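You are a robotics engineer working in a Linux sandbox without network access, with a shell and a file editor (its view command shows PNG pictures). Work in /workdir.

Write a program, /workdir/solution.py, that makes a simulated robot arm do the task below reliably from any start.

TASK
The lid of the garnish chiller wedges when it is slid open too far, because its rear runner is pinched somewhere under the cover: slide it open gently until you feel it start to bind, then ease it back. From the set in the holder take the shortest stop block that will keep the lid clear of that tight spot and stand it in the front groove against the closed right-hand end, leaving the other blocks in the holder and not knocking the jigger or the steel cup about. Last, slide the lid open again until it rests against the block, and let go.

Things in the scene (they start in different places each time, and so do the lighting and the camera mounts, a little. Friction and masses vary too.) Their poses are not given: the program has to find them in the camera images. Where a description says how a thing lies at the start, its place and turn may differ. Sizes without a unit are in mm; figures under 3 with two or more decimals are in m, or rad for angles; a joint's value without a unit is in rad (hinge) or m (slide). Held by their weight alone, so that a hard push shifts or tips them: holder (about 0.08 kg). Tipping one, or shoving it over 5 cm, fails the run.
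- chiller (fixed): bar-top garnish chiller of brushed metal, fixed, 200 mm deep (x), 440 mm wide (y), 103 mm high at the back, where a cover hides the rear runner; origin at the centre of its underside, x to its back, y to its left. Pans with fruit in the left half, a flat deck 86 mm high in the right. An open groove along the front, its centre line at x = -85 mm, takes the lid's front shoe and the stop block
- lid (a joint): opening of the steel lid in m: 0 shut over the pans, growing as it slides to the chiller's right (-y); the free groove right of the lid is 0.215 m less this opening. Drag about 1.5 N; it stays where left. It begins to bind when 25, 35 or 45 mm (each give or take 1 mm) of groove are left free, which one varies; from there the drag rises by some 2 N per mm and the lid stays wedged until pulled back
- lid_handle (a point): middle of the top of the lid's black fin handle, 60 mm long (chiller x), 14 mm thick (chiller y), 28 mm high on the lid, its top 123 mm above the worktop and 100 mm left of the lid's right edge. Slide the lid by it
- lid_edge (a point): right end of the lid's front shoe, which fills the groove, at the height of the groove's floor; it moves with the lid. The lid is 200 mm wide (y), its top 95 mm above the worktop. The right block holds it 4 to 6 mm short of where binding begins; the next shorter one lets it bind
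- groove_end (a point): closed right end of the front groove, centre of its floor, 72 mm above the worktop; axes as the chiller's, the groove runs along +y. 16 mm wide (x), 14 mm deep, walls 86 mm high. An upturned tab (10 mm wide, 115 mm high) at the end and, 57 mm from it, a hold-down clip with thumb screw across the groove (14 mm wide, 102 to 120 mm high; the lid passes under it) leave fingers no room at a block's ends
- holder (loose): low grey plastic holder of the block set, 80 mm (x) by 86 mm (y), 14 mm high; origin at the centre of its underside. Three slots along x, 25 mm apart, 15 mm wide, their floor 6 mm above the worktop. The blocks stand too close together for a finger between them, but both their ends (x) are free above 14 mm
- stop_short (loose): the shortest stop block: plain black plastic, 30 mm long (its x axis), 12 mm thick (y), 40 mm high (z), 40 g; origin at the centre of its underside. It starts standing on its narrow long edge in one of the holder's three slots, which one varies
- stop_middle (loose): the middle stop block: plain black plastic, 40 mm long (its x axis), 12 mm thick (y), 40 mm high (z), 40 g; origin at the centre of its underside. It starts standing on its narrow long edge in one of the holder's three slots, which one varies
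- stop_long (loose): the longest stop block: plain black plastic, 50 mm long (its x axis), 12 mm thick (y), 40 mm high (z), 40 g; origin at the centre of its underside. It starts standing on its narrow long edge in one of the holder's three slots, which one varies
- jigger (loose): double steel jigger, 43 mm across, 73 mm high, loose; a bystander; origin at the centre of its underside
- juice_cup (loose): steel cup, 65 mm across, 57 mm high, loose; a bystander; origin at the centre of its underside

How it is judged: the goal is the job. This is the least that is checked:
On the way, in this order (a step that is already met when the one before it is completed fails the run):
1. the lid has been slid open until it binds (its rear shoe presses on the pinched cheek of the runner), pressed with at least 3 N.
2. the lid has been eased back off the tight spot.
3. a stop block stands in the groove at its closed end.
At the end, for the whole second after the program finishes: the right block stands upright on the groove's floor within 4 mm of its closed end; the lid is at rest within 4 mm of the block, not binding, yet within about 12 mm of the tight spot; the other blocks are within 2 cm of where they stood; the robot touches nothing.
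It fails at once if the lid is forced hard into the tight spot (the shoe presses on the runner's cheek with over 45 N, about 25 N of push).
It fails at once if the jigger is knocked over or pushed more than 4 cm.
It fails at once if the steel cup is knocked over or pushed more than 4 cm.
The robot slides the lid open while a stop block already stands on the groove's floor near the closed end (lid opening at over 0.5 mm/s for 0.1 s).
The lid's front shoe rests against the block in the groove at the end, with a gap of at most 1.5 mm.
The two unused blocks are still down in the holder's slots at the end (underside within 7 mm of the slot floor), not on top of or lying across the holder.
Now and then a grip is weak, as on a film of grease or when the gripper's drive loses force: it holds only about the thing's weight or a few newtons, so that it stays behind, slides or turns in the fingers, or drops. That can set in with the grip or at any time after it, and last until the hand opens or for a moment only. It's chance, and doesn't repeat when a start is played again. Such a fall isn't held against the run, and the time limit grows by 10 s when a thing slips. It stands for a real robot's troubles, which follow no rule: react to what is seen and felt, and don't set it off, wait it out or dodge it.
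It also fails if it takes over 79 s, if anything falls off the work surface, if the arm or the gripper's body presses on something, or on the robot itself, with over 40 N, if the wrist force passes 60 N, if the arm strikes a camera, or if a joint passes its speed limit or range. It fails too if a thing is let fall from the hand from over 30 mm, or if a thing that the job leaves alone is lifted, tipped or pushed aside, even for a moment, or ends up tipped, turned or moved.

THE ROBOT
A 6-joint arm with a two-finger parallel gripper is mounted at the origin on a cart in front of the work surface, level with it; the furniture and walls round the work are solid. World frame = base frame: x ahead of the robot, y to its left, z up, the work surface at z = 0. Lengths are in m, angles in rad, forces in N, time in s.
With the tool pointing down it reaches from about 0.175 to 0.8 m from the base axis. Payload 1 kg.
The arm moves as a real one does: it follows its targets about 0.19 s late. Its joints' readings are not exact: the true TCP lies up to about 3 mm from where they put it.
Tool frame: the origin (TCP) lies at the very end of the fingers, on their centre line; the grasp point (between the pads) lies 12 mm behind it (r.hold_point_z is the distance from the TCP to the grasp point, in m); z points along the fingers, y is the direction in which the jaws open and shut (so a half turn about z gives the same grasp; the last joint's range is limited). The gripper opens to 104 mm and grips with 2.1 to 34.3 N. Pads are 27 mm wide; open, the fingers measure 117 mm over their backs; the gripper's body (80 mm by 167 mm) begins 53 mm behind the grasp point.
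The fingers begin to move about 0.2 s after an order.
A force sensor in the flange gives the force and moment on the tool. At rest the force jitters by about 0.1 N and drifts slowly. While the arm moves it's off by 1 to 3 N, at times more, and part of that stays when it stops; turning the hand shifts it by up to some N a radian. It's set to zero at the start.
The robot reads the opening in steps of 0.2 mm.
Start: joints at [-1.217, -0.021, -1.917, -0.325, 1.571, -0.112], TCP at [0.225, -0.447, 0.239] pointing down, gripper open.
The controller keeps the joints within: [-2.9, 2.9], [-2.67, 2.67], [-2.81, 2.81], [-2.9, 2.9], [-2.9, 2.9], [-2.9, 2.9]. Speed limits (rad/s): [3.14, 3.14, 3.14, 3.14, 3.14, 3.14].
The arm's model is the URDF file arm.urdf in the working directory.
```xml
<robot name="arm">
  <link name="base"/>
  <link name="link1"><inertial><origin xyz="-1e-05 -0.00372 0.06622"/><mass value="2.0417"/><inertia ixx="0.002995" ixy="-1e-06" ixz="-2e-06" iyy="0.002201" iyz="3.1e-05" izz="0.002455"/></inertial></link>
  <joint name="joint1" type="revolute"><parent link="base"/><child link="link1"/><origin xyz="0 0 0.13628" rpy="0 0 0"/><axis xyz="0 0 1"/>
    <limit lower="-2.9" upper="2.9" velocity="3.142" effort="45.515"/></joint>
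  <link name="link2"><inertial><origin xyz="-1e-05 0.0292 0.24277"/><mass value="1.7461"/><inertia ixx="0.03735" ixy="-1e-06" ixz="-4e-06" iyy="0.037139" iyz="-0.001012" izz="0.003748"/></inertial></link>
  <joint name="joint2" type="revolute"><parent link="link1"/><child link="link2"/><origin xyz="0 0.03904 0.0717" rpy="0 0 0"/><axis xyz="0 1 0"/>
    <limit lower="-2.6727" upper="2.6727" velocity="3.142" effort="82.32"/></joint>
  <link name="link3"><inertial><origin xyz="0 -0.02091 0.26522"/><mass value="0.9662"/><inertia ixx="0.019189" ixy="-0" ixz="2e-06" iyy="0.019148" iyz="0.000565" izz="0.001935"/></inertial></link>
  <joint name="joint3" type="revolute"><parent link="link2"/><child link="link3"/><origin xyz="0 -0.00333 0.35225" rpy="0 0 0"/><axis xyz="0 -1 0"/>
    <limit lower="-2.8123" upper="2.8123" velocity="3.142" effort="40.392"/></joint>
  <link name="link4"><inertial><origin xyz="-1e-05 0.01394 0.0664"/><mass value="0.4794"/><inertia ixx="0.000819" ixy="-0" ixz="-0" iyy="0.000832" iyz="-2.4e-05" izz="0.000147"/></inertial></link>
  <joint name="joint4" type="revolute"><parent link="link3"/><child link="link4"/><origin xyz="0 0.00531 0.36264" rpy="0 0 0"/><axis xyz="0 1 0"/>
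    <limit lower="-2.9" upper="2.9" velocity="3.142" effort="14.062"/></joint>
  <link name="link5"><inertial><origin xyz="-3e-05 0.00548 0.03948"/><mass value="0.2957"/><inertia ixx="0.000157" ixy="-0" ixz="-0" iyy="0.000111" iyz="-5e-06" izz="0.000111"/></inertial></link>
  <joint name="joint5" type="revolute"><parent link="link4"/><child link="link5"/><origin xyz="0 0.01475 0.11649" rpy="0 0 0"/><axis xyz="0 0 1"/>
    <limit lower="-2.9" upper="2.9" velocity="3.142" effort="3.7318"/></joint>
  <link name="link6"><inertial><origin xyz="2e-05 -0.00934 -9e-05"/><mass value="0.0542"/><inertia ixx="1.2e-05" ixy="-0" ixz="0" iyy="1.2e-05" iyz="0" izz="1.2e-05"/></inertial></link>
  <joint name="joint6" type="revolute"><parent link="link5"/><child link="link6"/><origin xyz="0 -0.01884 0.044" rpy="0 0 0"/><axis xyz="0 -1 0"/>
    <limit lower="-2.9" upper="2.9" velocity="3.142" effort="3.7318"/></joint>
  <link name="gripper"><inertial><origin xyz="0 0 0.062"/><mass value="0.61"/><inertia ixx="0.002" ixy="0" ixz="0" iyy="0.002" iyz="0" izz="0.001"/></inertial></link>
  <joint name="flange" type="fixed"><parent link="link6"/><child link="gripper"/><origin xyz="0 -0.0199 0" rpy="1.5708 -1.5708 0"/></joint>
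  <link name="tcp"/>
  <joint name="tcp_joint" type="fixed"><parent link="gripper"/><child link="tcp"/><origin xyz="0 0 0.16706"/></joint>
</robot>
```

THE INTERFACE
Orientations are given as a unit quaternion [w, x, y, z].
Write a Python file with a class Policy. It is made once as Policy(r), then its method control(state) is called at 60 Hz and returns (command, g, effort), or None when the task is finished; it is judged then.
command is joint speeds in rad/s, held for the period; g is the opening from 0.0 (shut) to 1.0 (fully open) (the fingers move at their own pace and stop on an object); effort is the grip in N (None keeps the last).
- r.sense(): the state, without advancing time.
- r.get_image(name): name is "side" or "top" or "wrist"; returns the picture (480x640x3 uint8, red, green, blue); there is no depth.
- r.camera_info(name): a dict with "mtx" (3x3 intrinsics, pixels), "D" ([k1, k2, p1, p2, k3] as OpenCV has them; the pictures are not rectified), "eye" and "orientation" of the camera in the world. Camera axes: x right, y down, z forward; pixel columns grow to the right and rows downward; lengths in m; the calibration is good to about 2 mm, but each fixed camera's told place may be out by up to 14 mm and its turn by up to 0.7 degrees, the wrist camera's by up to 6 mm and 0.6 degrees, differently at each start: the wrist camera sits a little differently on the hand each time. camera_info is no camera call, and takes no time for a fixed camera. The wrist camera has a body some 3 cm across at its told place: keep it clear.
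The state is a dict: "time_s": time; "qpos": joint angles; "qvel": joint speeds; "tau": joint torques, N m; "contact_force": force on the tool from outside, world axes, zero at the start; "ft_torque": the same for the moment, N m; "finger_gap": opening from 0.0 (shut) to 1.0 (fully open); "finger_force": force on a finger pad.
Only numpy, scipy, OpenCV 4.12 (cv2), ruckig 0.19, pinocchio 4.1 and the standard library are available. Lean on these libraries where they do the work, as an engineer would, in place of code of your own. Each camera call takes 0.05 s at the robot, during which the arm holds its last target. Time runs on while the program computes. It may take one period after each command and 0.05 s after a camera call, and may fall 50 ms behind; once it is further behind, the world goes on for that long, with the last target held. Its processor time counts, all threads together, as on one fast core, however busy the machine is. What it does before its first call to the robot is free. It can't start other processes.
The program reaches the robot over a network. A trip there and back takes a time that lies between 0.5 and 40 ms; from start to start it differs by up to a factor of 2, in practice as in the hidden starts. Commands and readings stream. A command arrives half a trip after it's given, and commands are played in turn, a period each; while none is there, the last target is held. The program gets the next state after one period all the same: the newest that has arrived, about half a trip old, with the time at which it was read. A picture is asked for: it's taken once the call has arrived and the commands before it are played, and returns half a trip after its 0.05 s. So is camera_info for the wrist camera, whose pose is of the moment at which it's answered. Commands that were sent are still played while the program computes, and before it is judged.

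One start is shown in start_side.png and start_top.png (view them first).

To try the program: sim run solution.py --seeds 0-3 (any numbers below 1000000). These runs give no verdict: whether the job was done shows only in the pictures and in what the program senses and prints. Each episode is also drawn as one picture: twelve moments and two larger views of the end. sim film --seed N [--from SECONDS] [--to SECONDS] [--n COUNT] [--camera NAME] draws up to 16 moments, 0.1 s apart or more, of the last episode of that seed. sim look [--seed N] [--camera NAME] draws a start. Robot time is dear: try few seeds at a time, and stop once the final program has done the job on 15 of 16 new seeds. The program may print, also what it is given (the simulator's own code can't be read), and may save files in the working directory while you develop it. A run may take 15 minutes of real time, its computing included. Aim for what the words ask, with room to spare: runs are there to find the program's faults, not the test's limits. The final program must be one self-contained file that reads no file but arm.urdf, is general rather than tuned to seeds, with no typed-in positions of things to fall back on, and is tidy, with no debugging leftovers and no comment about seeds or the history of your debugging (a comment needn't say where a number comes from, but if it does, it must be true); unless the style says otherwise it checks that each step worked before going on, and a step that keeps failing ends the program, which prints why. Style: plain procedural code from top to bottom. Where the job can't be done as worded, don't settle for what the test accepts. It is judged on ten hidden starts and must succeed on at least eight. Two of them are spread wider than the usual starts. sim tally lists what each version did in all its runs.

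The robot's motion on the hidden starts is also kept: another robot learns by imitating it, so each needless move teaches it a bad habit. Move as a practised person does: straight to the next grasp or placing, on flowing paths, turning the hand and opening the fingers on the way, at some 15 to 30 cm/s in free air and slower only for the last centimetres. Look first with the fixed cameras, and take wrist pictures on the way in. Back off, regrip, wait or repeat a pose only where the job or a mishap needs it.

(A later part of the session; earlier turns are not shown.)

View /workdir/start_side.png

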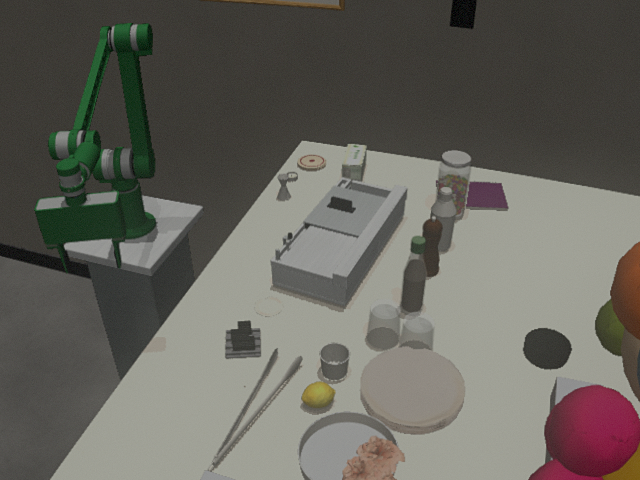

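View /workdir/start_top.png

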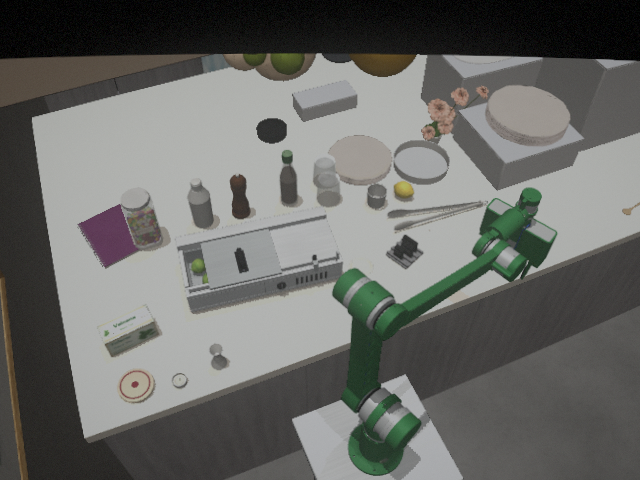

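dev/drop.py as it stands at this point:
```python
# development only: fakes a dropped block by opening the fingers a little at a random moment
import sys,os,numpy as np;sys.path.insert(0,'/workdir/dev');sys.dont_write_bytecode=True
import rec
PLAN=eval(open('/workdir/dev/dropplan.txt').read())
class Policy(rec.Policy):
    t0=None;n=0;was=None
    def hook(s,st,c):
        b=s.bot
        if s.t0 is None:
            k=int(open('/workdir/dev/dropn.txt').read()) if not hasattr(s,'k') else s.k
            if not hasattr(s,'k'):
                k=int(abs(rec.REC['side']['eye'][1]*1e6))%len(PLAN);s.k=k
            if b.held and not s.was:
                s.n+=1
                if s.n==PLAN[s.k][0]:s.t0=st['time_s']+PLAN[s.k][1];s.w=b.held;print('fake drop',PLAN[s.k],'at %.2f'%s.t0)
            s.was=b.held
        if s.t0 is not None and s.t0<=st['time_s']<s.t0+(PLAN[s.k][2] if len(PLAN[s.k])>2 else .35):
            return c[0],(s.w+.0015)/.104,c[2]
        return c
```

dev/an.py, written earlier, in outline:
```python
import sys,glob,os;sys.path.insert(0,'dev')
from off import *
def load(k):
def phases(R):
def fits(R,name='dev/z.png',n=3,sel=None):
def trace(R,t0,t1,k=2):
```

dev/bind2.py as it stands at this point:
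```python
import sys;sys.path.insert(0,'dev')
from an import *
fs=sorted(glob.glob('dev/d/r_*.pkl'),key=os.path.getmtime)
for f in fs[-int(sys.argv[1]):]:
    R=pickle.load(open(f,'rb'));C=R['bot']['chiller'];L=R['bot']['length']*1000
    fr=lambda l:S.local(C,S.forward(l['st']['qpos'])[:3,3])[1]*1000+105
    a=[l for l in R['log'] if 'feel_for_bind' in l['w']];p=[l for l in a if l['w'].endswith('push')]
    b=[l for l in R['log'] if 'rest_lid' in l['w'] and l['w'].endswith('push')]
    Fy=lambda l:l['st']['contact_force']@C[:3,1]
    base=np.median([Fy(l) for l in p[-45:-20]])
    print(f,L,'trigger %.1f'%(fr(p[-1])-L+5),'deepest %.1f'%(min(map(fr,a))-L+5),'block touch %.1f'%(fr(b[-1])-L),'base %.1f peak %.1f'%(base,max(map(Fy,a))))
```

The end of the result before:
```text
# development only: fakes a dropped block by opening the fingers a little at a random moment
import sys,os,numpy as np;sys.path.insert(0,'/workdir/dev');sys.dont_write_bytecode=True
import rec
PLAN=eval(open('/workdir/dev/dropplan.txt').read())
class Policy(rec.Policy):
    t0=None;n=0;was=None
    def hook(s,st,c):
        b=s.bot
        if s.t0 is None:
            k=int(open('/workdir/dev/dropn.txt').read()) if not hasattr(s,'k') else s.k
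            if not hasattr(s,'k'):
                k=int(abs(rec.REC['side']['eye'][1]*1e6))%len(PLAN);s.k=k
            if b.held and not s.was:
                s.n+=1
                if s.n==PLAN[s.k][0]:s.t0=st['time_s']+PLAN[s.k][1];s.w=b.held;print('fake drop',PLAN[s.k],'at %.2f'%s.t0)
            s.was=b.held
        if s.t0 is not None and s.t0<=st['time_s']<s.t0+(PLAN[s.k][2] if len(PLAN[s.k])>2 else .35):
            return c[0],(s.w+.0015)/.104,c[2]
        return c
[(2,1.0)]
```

```bash
cd /workdir && echo "[(3,0.7)]" > dev/dropplan.txt && sim run dev/drop.py --seeds 10 2>&1 | tail -20; echo "[(2,0.55)]" > dev/dropplan.txt && sim run dev/drop.py --seeds 11 2>&1 | tail -20
```

```text
seed 10: ran (27.76 s, 0.49 s of it while the program computed)
  peaks (forces smoothed over 0.04 s; joint_speed as a share of its limit): {'wrist_N': 17.05, 'joint_speed': 0.63}
  printed:
    the lid binds with 24.8 mm of groove free: taking the 30 mm block
    fake drop (3, 0.7) at 17.05
    trying the block again: the fingers lost their hold
    the lid rests on the block with 29.8 mm of groove free
    done
    weak/lost from 17.27 to 17.67 (25 ticks) ['fit_stop_block/put_in_groove/move']
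    min supports [('brate', 0.95), ('chill', 0.67), ('chill', 0.84), ('chill', 0.72), ('holde', 0.78), ('holde', 1.0), ('block', 1.0), ('chill', 0.59), ('holde', 0.0), ('block', 1.0), ('block', 1.0), ('block', 0.82), ('block', 0.82), ('block', 0.86)]
    rec r_995759
seed 10 drawn, picture: /workdir/pics/film_20_10.png
1 run
seed 11: ran (30.35 s, 0.74 s of it while the program computed)
  peaks (forces smoothed over 0.04 s; joint_speed as a share of its limit): {'wrist_N': 14.59, 'joint_speed': 0.63}
  printed:
    the lid binds with 34.7 mm of groove free: taking the 40 mm block
    fake drop (2, 0.55) at 12.36
    trying the block again: the fingers lost their hold
    the lid rests on the block with 39.8 mm of groove free
    done
    weak/lost from 12.57 to 18.77 (127 ticks) ['fit_stop_block/set_down/swoop']
    min supports [('brate', 0.95), ('chill', 0.65), ('chill', 0.73), ('chill', 0.56), ('holde', 0.47), ('holde', 0.42), ('holde', 0.98), ('holde', 1.0), ('holde', 0.1), ('block', 1.0), ('block', 1.0), ('block', 1.0), ('block', 1.0), ('block', 0.34)]
    rec r_989907
seed 11 drawn, picture: /workdir/pics/film_21_11.png
1 run
```

```bash
cd /workdir && export OMP_NUM_THREADS=1 OPENBLAS_NUM_THREADS=1; python3 - <<'E'
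import sys;sys.path.insert(0,'dev')
import an
R=an.load('995759');an.phases(R);an.best(R,'dev/z1.png',4,4)
R=an.load('989907');an.phases(R);an.best(R,'dev/z2.png',4,4)
E
sim tally | tail -4
```

View /workdir/dev/z1.png

View /workdir/dev/z2.png

```text
  0.00 sight_chiller/swoop [ 224.1 -444.5  235.1] [0. 0. 0.] gap 104.0
  2.81 work_lid/take_handle/swoop [550.3  38.5 229.5] [ 0.4 -1.  -0.8] gap 44.0
  3.88 work_lid/take_handle/grip [605.1 114.2 112.5] [ 0.3 -2.9  0.7] gap 44.0
  4.30 work_lid/feel_for_bind/slide_open/push [605.2 111.2 104.6] [-2.1 -2.2  3.1] gap 13.9
  7.08 work_lid/feel_for_bind/move [586.4 -23.6 104.4] [3.7 3.  4.4] gap 14.1
  7.77 work_lid/feel_for_bind/let_go_of_handle/release [592.2  17.9 104.2] [ 4.2 -5.3  2.8] gap 14.1
  8.00 work_lid/feel_for_bind/let_go_of_handle/rise [592.8  29.9 103.4] [ 0.1 -4.7  0.7] gap 16.0
  8.27 sight_holder/swoop [591.   33.8 103.6] [ 0.4 -2.1 -0.9] gap 43.8
  9.82 sight_holder [ 519.5 -251.3  160.3] [-1.   1.6  0.5] gap 50.1
  9.91 fit_stop_block/pick/swoop [ 513.4 -273.   160.3] [ 2.5  1.4 -0.2] gap 50.1
 11.07 fit_stop_block/pick/grip [ 502.3 -313.9   25.7] [1.2 1.9 0.2] gap 50.1
 11.44 fit_stop_block/set_down/rise [ 502.2 -313.7   22.8] [1.1 2.3 1.3] gap 29.9
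 11.81 fit_stop_block/set_down/swoop [ 500.3 -312.2   33.9] [ 1.3  1.9 -1.4] gap 29.9
 13.06 fit_stop_block/set_down/push [ 567.4 -142.3  158.1] [ 0.9 -1.3 -0.2] gap 29.9
 14.28 fit_stop_block/set_down/release [ 578.2 -117.6  102.6] [-0.5 -2.   2. ] gap 29.9
 14.51 fit_stop_block/take_by_faces/move [ 578.7 -117.7  102.3] [ 0.4 -2.1  0.1] gap 32.0
 15.83 fit_stop_block/take_by_faces/grip [ 576.6 -118.   101.3] [1.8 1.3 0.2] gap 74.1
 16.35 fit_stop_block/put_in_groove/rise [ 578.8 -117.6  103.6] [ 0.8  0.8 -0.5] gap 12.0
 16.48 fit_stop_block/put_in_groove/move [ 578.8 -117.3  103.6] [ 0.5  1.4 -0.7] gap 12.0
 17.38 fit_stop_block/put_in_groove/push [ 520.7 -109.   112.3] [1.  1.2 1.2] gap 13.3
 17.68 fit_stop_block/halt [ 521.3 -109.9  111.9] [-0.8  1.7  7.8] gap 6.3
 17.75 fit_stop_block/find_block/release [ 522.6 -110.5  112.2] [-3.8  1.8 14.6] gap 1.5
 18.00 fit_stop_block/find_block/rise [ 526.5 -110.9  112.4] [2.5 0.8 9. ] gap 5.1
 18.33 fit_stop_block/find_block/move [ 519.4 -110.2  114.8] [ 1.   1.5 -0.8] gap 49.9
 18.78 fit_stop_block/take_by_faces/swoop [ 519.3 -110.4  157.6] [ 0.2  1.3 -0.8] gap 50.1
 19.46 fit_stop_block/take_by_faces/move [ 522.3 -108.7  127.7] [2.2 1.3 2.3] gap 32.2
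 19.79 fit_stop_block/take_by_faces/grip [ 520.4 -109.7   93.4] [0.3 1.1 0.5] gap 32.0
 20.16 fit_stop_block/put_in_groove/push [ 519. -111.   90.] [0.7 1.7 1. ] gap 12.0
 21.14 fit_stop_block/put_in_groove/send [ 517.7 -123.6   90. ] [0.3 6.8 6.1] gap 12.0
 21.29 fit_stop_block/put_in_groove/release [ 517.7 -123.6   90. ] [-1.3  9.   8.2] gap 12.0
 21.52 fit_stop_block/check_block_in_groove/rise [ 516.4 -126.    89.4] [1.9 1.7 0.1] gap 14.1
 21.84 work_lid/take_handle/swoop [ 515.  -124.2   94.7] [ 1.2  1.2 -1.6] gap 44.0
 23.48 work_lid/take_handle/grip [593.8  28.9 112.9] [ 1.2 -3.   0.3] gap 44.0
 23.90 work_lid/rest_lid_on_block/slide_open/push [594.   28.8 104.2] [-0.3 -2.5  1.7] gap 13.9
 25.23 work_lid/rest_lid_on_block/send [587.8 -16.8 104. ] [-2.9  3.2  5.9] gap 14.1
 25.43 work_lid/rest_lid_on_block/let_go_of_handle/release [587.8 -16.8 104. ] [-1.7  5.8  5.5] gap 14.1
 25.67 work_lid/rest_lid_on_block/let_go_of_handle/rise [587.3 -17.7 103.7] [ 0.6 -1.9  0.3] gap 16.0
 25.93 work_lid/rest_lid_on_block/move [585.1 -19.2 104.2] [ 0.9 -3.8 -0.5] gap 43.8
slow ticks [(0.0, 641), (2.8, 56), (3.6, 28), (9.8, 41), (9.9, 29), (9.9, 15), (10.6, 38), (15.8, 30), (18.8, 274), (19.5, 24), (21.8, 21), (23.2, 35)]
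4 t 9.8 fit_holder [0.94] [ 504.1 -314.4    1.5] [0. 0. 1.]
5 t 10.6 fit_holder [0.99] [ 503.9 -314.4   -1.7] [0. 0. 1.]
6 t 15.8 fit_block [1.0, 0.59] [ 578.9 -117.1  105.6] [ 0. -0.  1.]
7 t 18.8 fit_block [0.0, 1.0, 1.0, 0.82, 0.82, 0.86, 1.0, 0.69, 0.82, 0.76, 0.76] [ 520.1 -110.3   91.7] [ 0. -0.  1.]
8 t 19.5 fit_block [1.0, 0.74] [ 518.7 -110.2   91.5] [ 0.   -0.01  1.  ]
9 t 21.8 fit_block [0.92] [ 517.9 -122.    91.3] [ 0.   -0.02  1.  ]
10 t 23.2 fit_chiller [0.88] [627.3  53.6  -0.4] [0. 0. 1.]
11 t 26.4 fit_chiller [0.72] [627.4  53.7  -0.5] [0. 0. 1.]
  0.00 sight_chiller/swoop [ 224.1 -444.5  235.1] [0. 0. 0.] gap 104.0
  2.77 work_lid/take_handle/swoop [572.4  30.1 229.5] [ 2.7 -0.3  1.8] gap 44.0
  3.83 work_lid/take_handle/grip [637.5 141.7 109.1] [ 3.1  0.8 -0.1] gap 44.0
  4.25 work_lid/feel_for_bind/slide_open/push [637.9 136.6 102.4] [2.3 0.9 1.1] gap 13.9
  6.70 work_lid/feel_for_bind/move [609.8 -12.2 102.3] [7.3 6.1 3.8] gap 14.1
  7.35 work_lid/feel_for_bind/let_go_of_handle/release [615.7  19.1 102.1] [ 4.5 -1.2  2.8] gap 14.1
  7.58 work_lid/feel_for_bind/let_go_of_handle/rise [616.9  30.8 101.1] [1.4 0.5 0.5] gap 16.0
  7.87 sight_holder/swoop [615.1  34.9 102.3] [ 2.1 -0.  -0.9] gap 43.8
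  9.45 sight_holder [ 501.6 -260.1  160.4] [0.9 0.9 1. ] gap 60.0
  9.53 sight_holder/swoop [ 494.3 -277.9  160.4] [ 0.4 -0.2 -1.5] gap 60.0
  9.64 sight_holder [ 485.4 -299.   160.5] [ 0.9  0.8 -0.2] gap 60.0
  9.83 sight_holder/swoop [ 477.3 -319.9  159.9] [-0.4 -0.6  0.8] gap 60.0
 10.22 sight_holder [ 474.8 -328.8  144.5] [ 0.3 -0.4  0.1] gap 60.0
 10.39 fit_stop_block/pick/swoop [ 474.6 -329.1  141. ] [0.1 0.2 0.5] gap 60.0
 11.44 fit_stop_block/pick/grip [ 470.5 -323.9   23.1] [-1.1 -0.1 -0.2] gap 60.0
 11.81 fit_stop_block/set_down/rise [ 470.4 -324.9   19.9] [-0.7  0.5  1.7] gap 40.0
 12.16 fit_stop_block/set_down/swoop [ 468.6 -323.7   29.2] [-0.9  0.3  0.3] gap 40.0
 12.97 fit_stop_block/halt [ 535.3 -216.4  154.9] [ 1.2 -0.6  0.9] gap 33.5
 13.76 fit_stop_block/find_block/release [ 570.3 -158.4  156.2] [1.3 1.1 1.2] gap 0.4
 13.99 fit_stop_block/find_block/move [ 562.7 -171.2  156.5] [2.4 0.5 0.5] gap 2.5
 14.18 fit_stop_block/pick/swoop [ 562.2 -171.3  157.2] [2.  0.4 0.4] gap 48.0
 15.84 fit_stop_block/pick/grip [ 582.6 -219.8   28.6] [ 0.9 -0.1  1.4] gap 60.0
 16.21 fit_stop_block/set_down/rise [ 582.8 -218.4   25.7] [ 1.  -0.3  1.4] gap 40.0
 16.91 fit_stop_block/set_down/swoop [ 581.9 -217.4  102.4] [ 1.9  0.9 -0.1] gap 40.0
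 17.56 fit_stop_block/set_down/push [ 591.9 -149.8  164.9] [ 2.6 -0.7  0.5] gap 40.0
 18.79 fit_stop_block/set_down/release [ 595.7 -115.3  109.6] [2.6 1.  1.3] gap 40.0
 19.02 fit_stop_block/take_by_faces/move [ 595.4 -115.3  107.9] [2.  0.9 0.8] gap 42.1
 20.31 fit_stop_block/take_by_faces/grip [ 595.1 -116.3  102.2] [-1.4  0.6  0.4] gap 74.1
 20.82 fit_stop_block/put_in_groove/rise [ 595.2 -114.9  102. ] [-2.2  0.5  0.9] gap 12.0
 20.96 fit_stop_block/put_in_groove/move [ 595.2 -114.9  102. ] [-1.7  1.1  0.9] gap 12.0
 21.84 fit_stop_block/put_in_groove/push [ 537.2 -102.6  111. ] [-1.6  0.4  0.3] gap 12.0
 23.79 fit_stop_block/put_in_groove/send [ 533.9 -112.6   89.8] [-2.1  3.8  0.6] gap 12.0
 23.98 fit_stop_block/put_in_groove/release [ 534.  -112.5   89.9] [-2.3  7.8  2.2] gap 12.0
 24.21 fit_stop_block/check_block_in_groove/rise [ 533.3 -114.6   89.9] [-1.6  1.3 -0.5] gap 14.1
 24.52 work_lid/take_handle/swoop [ 532.9 -113.4   96.6] [-1.6  1.3 -0.5] gap 44.0
 26.18 work_lid/take_handle/grip [617.4  30.  112.3] [2.8 0.7 1. ] gap 44.0
 26.59 work_lid/rest_lid_on_block/slide_open/push [617.4  29.8 104. ] [0.1 0.7 2.5] gap 13.9
 27.81 work_lid/rest_lid_on_block/send [611.2  -5.3 103.7] [0.9 6.1 4.8] gap 14.1
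 28.01 work_lid/rest_lid_on_block/let_go_of_handle/release [611.3  -5.3 103.7] [4.  8.6 3.5] gap 14.1
 28.24 work_lid/rest_lid_on_block/let_go_of_handle/rise [610.6  -6.1 103.3] [2.  1.  1.2] gap 16.2
 28.51 work_lid/rest_lid_on_block/move [608.5  -8.1 103.9] [ 1.9  1.7 -0.6] gap 43.8
slow ticks [(0.0, 673), (2.8, 58), (3.6, 28), (9.4, 41), (9.5, 30), (9.6, 226), (9.8, 30), (10.2, 176), (10.4, 34), (10.4, 20), (11.0, 43), (14.2, 365), (15.4, 21), (20.2, 31), (24.5, 21), (25.8, 33)]
4 t 9.4 fit_holder [0.47] [ 468.4 -327.4   -2.1] [0. 0. 1.]
5 t 9.6 fit_holder [0.58] [ 468.5 -327.6   -1.8] [0. 0. 1.]
6 t 10.2 fit_holder [0.89] [ 470.  -324.6   -1.2] [0. 0. 1.]
7 t 11.0 fit_holder [0.9] [ 470.2 -324.4   -4.5] [0. 0. 1.]
8 t 14.2 fit_block [0.62, 1.0, 1.0, 1.0, 1.0, 0.34, 0.38, 0.38, 0.4, 0.34, 0.34] [ 582.2 -218.8   19.9] [ 0. -0.  1.]
9 t 15.4 fit_block [0.95] [ 582.4 -218.    18.2] [-0.  0.  1.]
10 t 20.2 fit_block [1.0, 0.58] [ 595.3 -114.   104.7] [-0.   -0.01  1.  ]
11 t 24.5 fit_block [1.0] [ 534.  -112.6   92.3] [ 0.   -0.01  1.  ]
12 t 25.8 fit_chiller [0.8] [651.9  53.5  -0.6] [0. 0. 1.]
13 t 28.9 fit_chiller [0.82] [651.7  53.5  -0.3] [0. 0. 1.]
version 4, dev/rec.py: 7 runs, on seeds 1-7; peak wrist force 28 N, highest fall 0 mm, largest shift of a thing to be left alone 0 mm
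version 5, dev/drop.py: 4 runs, on seeds 8-11; peak wrist force 27 N, highest fall 106 mm, largest shift of a thing to be left alone 0 mm
version 6, dev/rec.py: 4 runs, on seeds 31,38,55,58; peak wrist force 17 N, highest fall 0 mm, largest shift of a thing to be left alone 0 mm
The program as it stands hasn't run.
```

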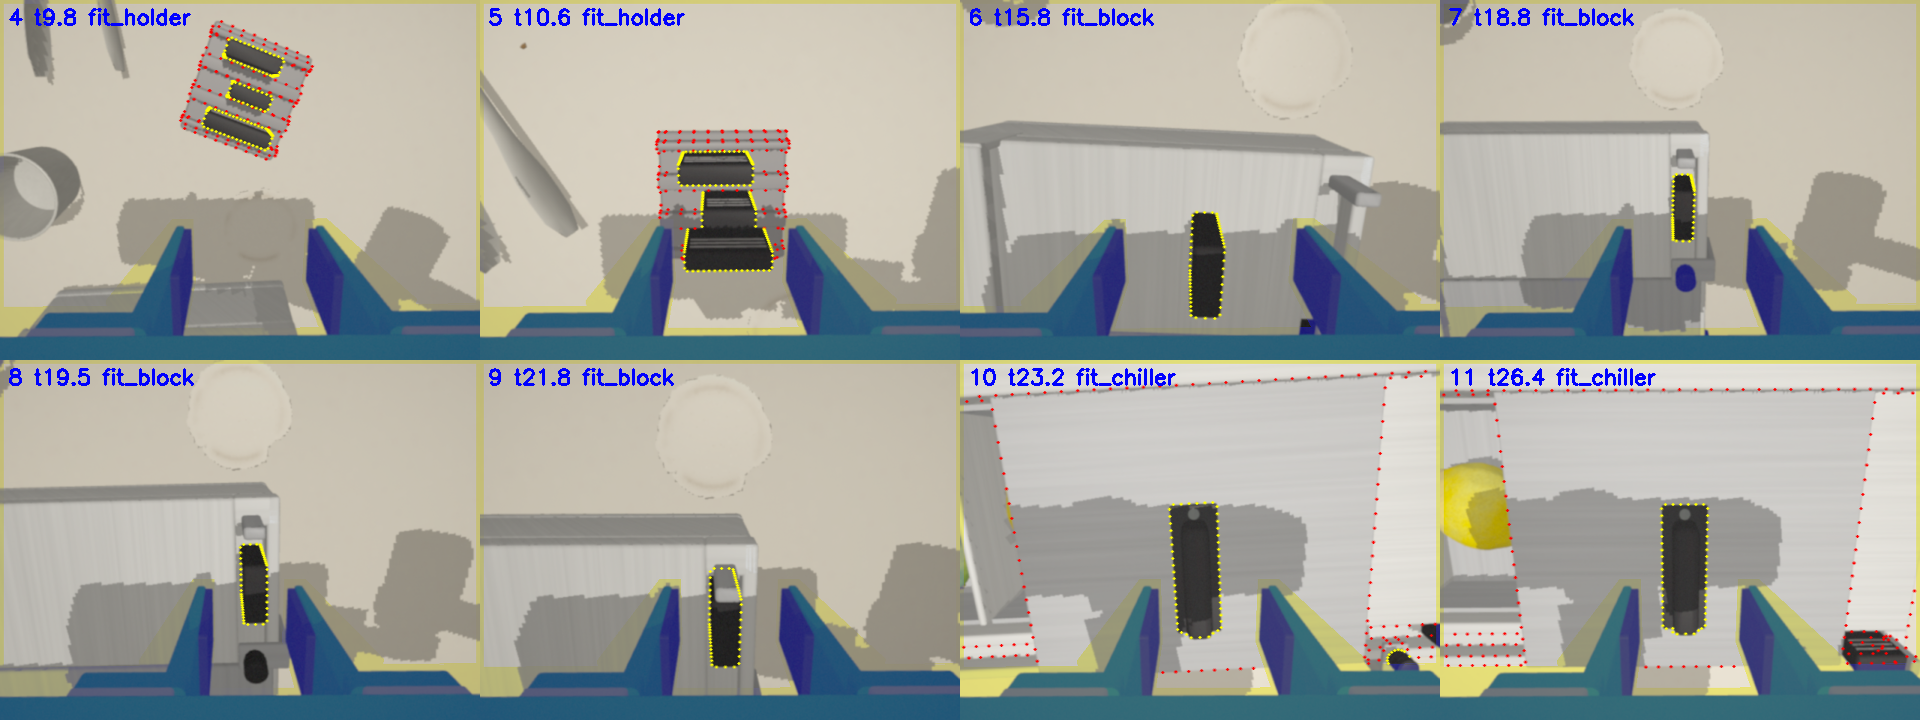

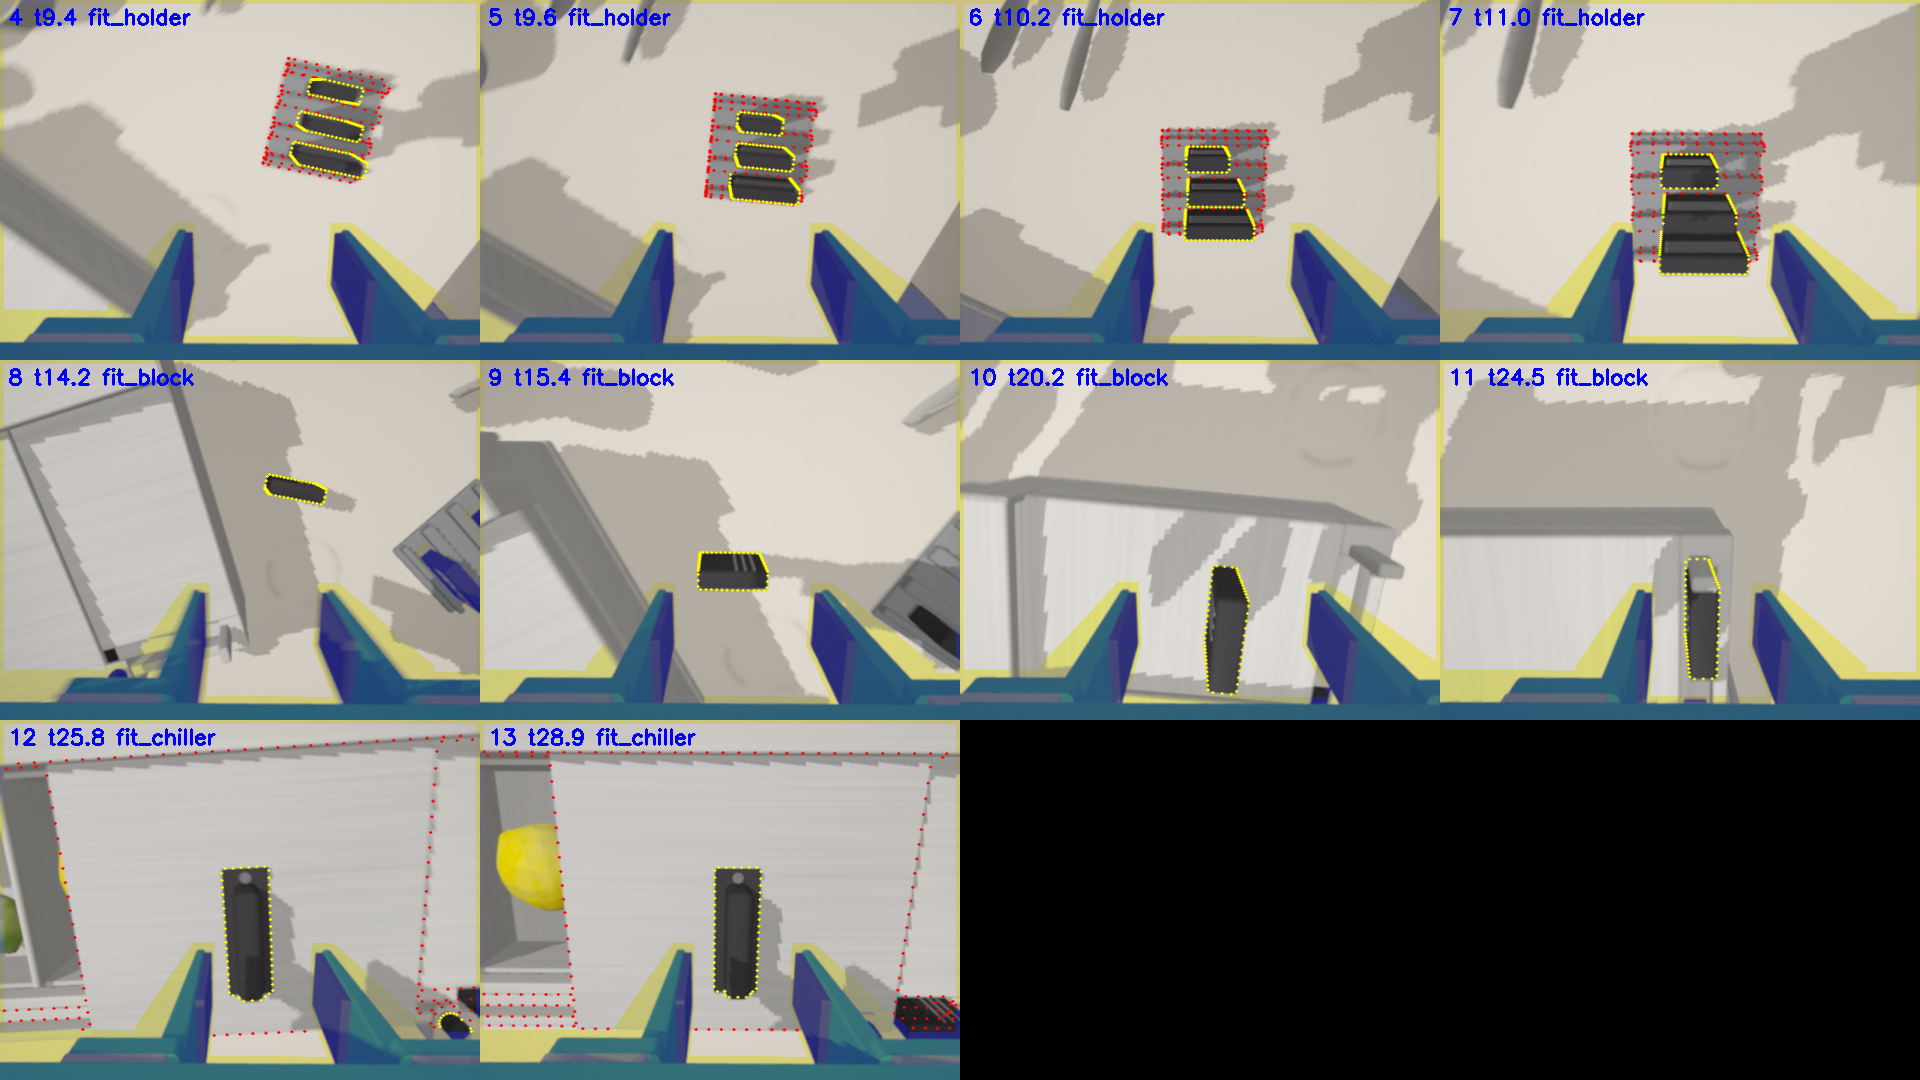

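```bash
cd /workdir && export OMP_NUM_THREADS=1 OPENBLAS_NUM_THREADS=1; cat > dev/ribs.py <<'E'
import sys;sys.path.insert(0,'dev')
from an import *
fs=sorted(glob.glob('dev/d/r_*.pkl'),key=os.path.getmtime)
tiles=[]
def unwarp(view,T,L):
    e=S.local(T,view.T[:3,3]);face=np.sign(e[1])*.006
    X,Z=np.meshgrid(np.linspace(-.027,.027,162),np.linspace(.022,-.022,132))
    P=np.stack([X,np.full_like(X,face),Z],-1)
    im=cv2.remap(view.image,S.project(view,S.apply(T,P)).astype(np.float32),None,cv2.INTER_LINEAR)
    im=np.clip(im*2,0,255).astype(np.uint8)
    cv2.putText(im,'%d deg %d'%(np.degrees(np.arcsin(abs(e[1])/np.linalg.norm(e))),np.linalg.norm(e)*1000),(2,126),0,.45,(255,255,0),1)
    return im
for f in fs[-15:]:
    R=pickle.load(open(f,'rb'));seen=set()
    for ft in R['fits']:
        cam,im,a,b=R['pics'][ft['pic']]
        if cam!='wrist':continue
        v=S.make_view(im,S.make_lens(R[cam]),ft['T'])
        if ft['who']=='fit_holder' and ft['sup'].min()>.6:
            k=max(range(1,4),key=lambda k:np.linalg.norm(ft['scene'][k][1][:2,3]-ft['T'][:2,3])*-1)
            tiles.append(unwarp(v,ft['scene'][k][1],0))
        if ft['who']=='fit_block' and ft['sup'][0]>.9 and ft['pic'] not in seen:
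            seen.add(ft['pic']);tiles.append(unwarp(v,ft['scene'][0][1],0))
n=11
while len(tiles)%n:tiles.append(tiles[0]*0)
cv2.imwrite('dev/z.png',np.vstack([np.hstack(tiles[i:i+n]) for i in range(0,len(tiles),n)])[...,::-1])
for f in fs[-15:]:
    R=pickle.load(open(f,'rb'));print(f,[ft['sup'].round(2).tolist() for ft in R['fits'] if ft['who']=='fit_holder'])
E
python3 dev/ribs.py
```

View /workdir/dev/z.png

```text
dev/d/r_999608.pkl [[0.86, 0.98, 0.95, 0.73], [0.91, 0.96, 1.0, 1.0]]
dev/d/r_988256.pkl [[0.83, 0.86, 0.84, 0.98], [0.92, 1.0, 1.0, 1.0]]
dev/d/r_981238.pkl [[0.82, 0.88, 0.95, 0.98], [0.88, 1.0, 1.0, 0.97]]
dev/d/r_1006901.pkl [[0.69, 0.88, 0.79, 0.89], [0.92, 1.0, 1.0, 0.97]]
dev/d/r_1006163.pkl [[0.77, 0.8, 0.79, 0.98], [0.99, 1.0, 1.0, 1.0], [0.0, 0.0, 0.0, 0.0]]
dev/d/r_981644.pkl [[0.75, 0.96, 1.0, 0.98], [0.83, 1.0, 1.0, 1.0]]
dev/d/r_981368.pkl [[0.8, 0.78, 1.0, 0.83], [0.99, 1.0, 1.0, 1.0]]
dev/d/r_999091.pkl [[0.67, 1.0, 0.86, 0.98], [0.93, 1.0, 1.0, 1.0], [0.97, 0.0, 0.0, 0.0], [0.0, 0.0, 0.0, 0.0], [0.92, 0.0, 0.0, 0.5], [0.9, 0.0, 0.0, 0.0]]
dev/d/r_1008079.pkl [[0.72, 0.82, 0.97, 0.7], [0.94, 0.96, 1.0, 1.0], [0.91, 0.0, 0.0, 1.0], [0.0, 0.0, 0.0, 0.0], [0.9, 0.8, 0.89, 0.05], [0.0, 0.0, 0.0, 0.0]]
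dev/d/r_968932.pkl [[0.87, 0.96, 0.59, 0.94], [0.93, 0.8, 1.0, 0.97], [0.92, 0.86, 0.98, 1.0]]
dev/d/r_978148.pkl [[0.85, 1.0, 1.0, 0.97], [0.95, 1.0, 1.0, 1.0]]
dev/d/r_1010228.pkl [[0.81, 1.0, 0.81, 0.75], [0.94, 1.0, 1.0, 1.0]]
dev/d/r_1004660.pkl [[0.8, 0.92, 0.81, 0.92], [0.86, 1.0, 0.98, 0.98]]
dev/d/r_995759.pkl [[0.94, 1.0, 0.78, 0.88], [0.99, 1.0, 1.0, 1.0], [0.0, 0.0, 0.0, 0.0]]
dev/d/r_989907.pkl [[0.47, 0.72, 0.47, 0.7], [0.58, 0.42, 0.76, 0.71], [0.89, 1.0, 0.98, 1.0], [0.9, 1.0, 1.0, 1.0], [0.62, 0.5, 0.1, 1.0]]
```

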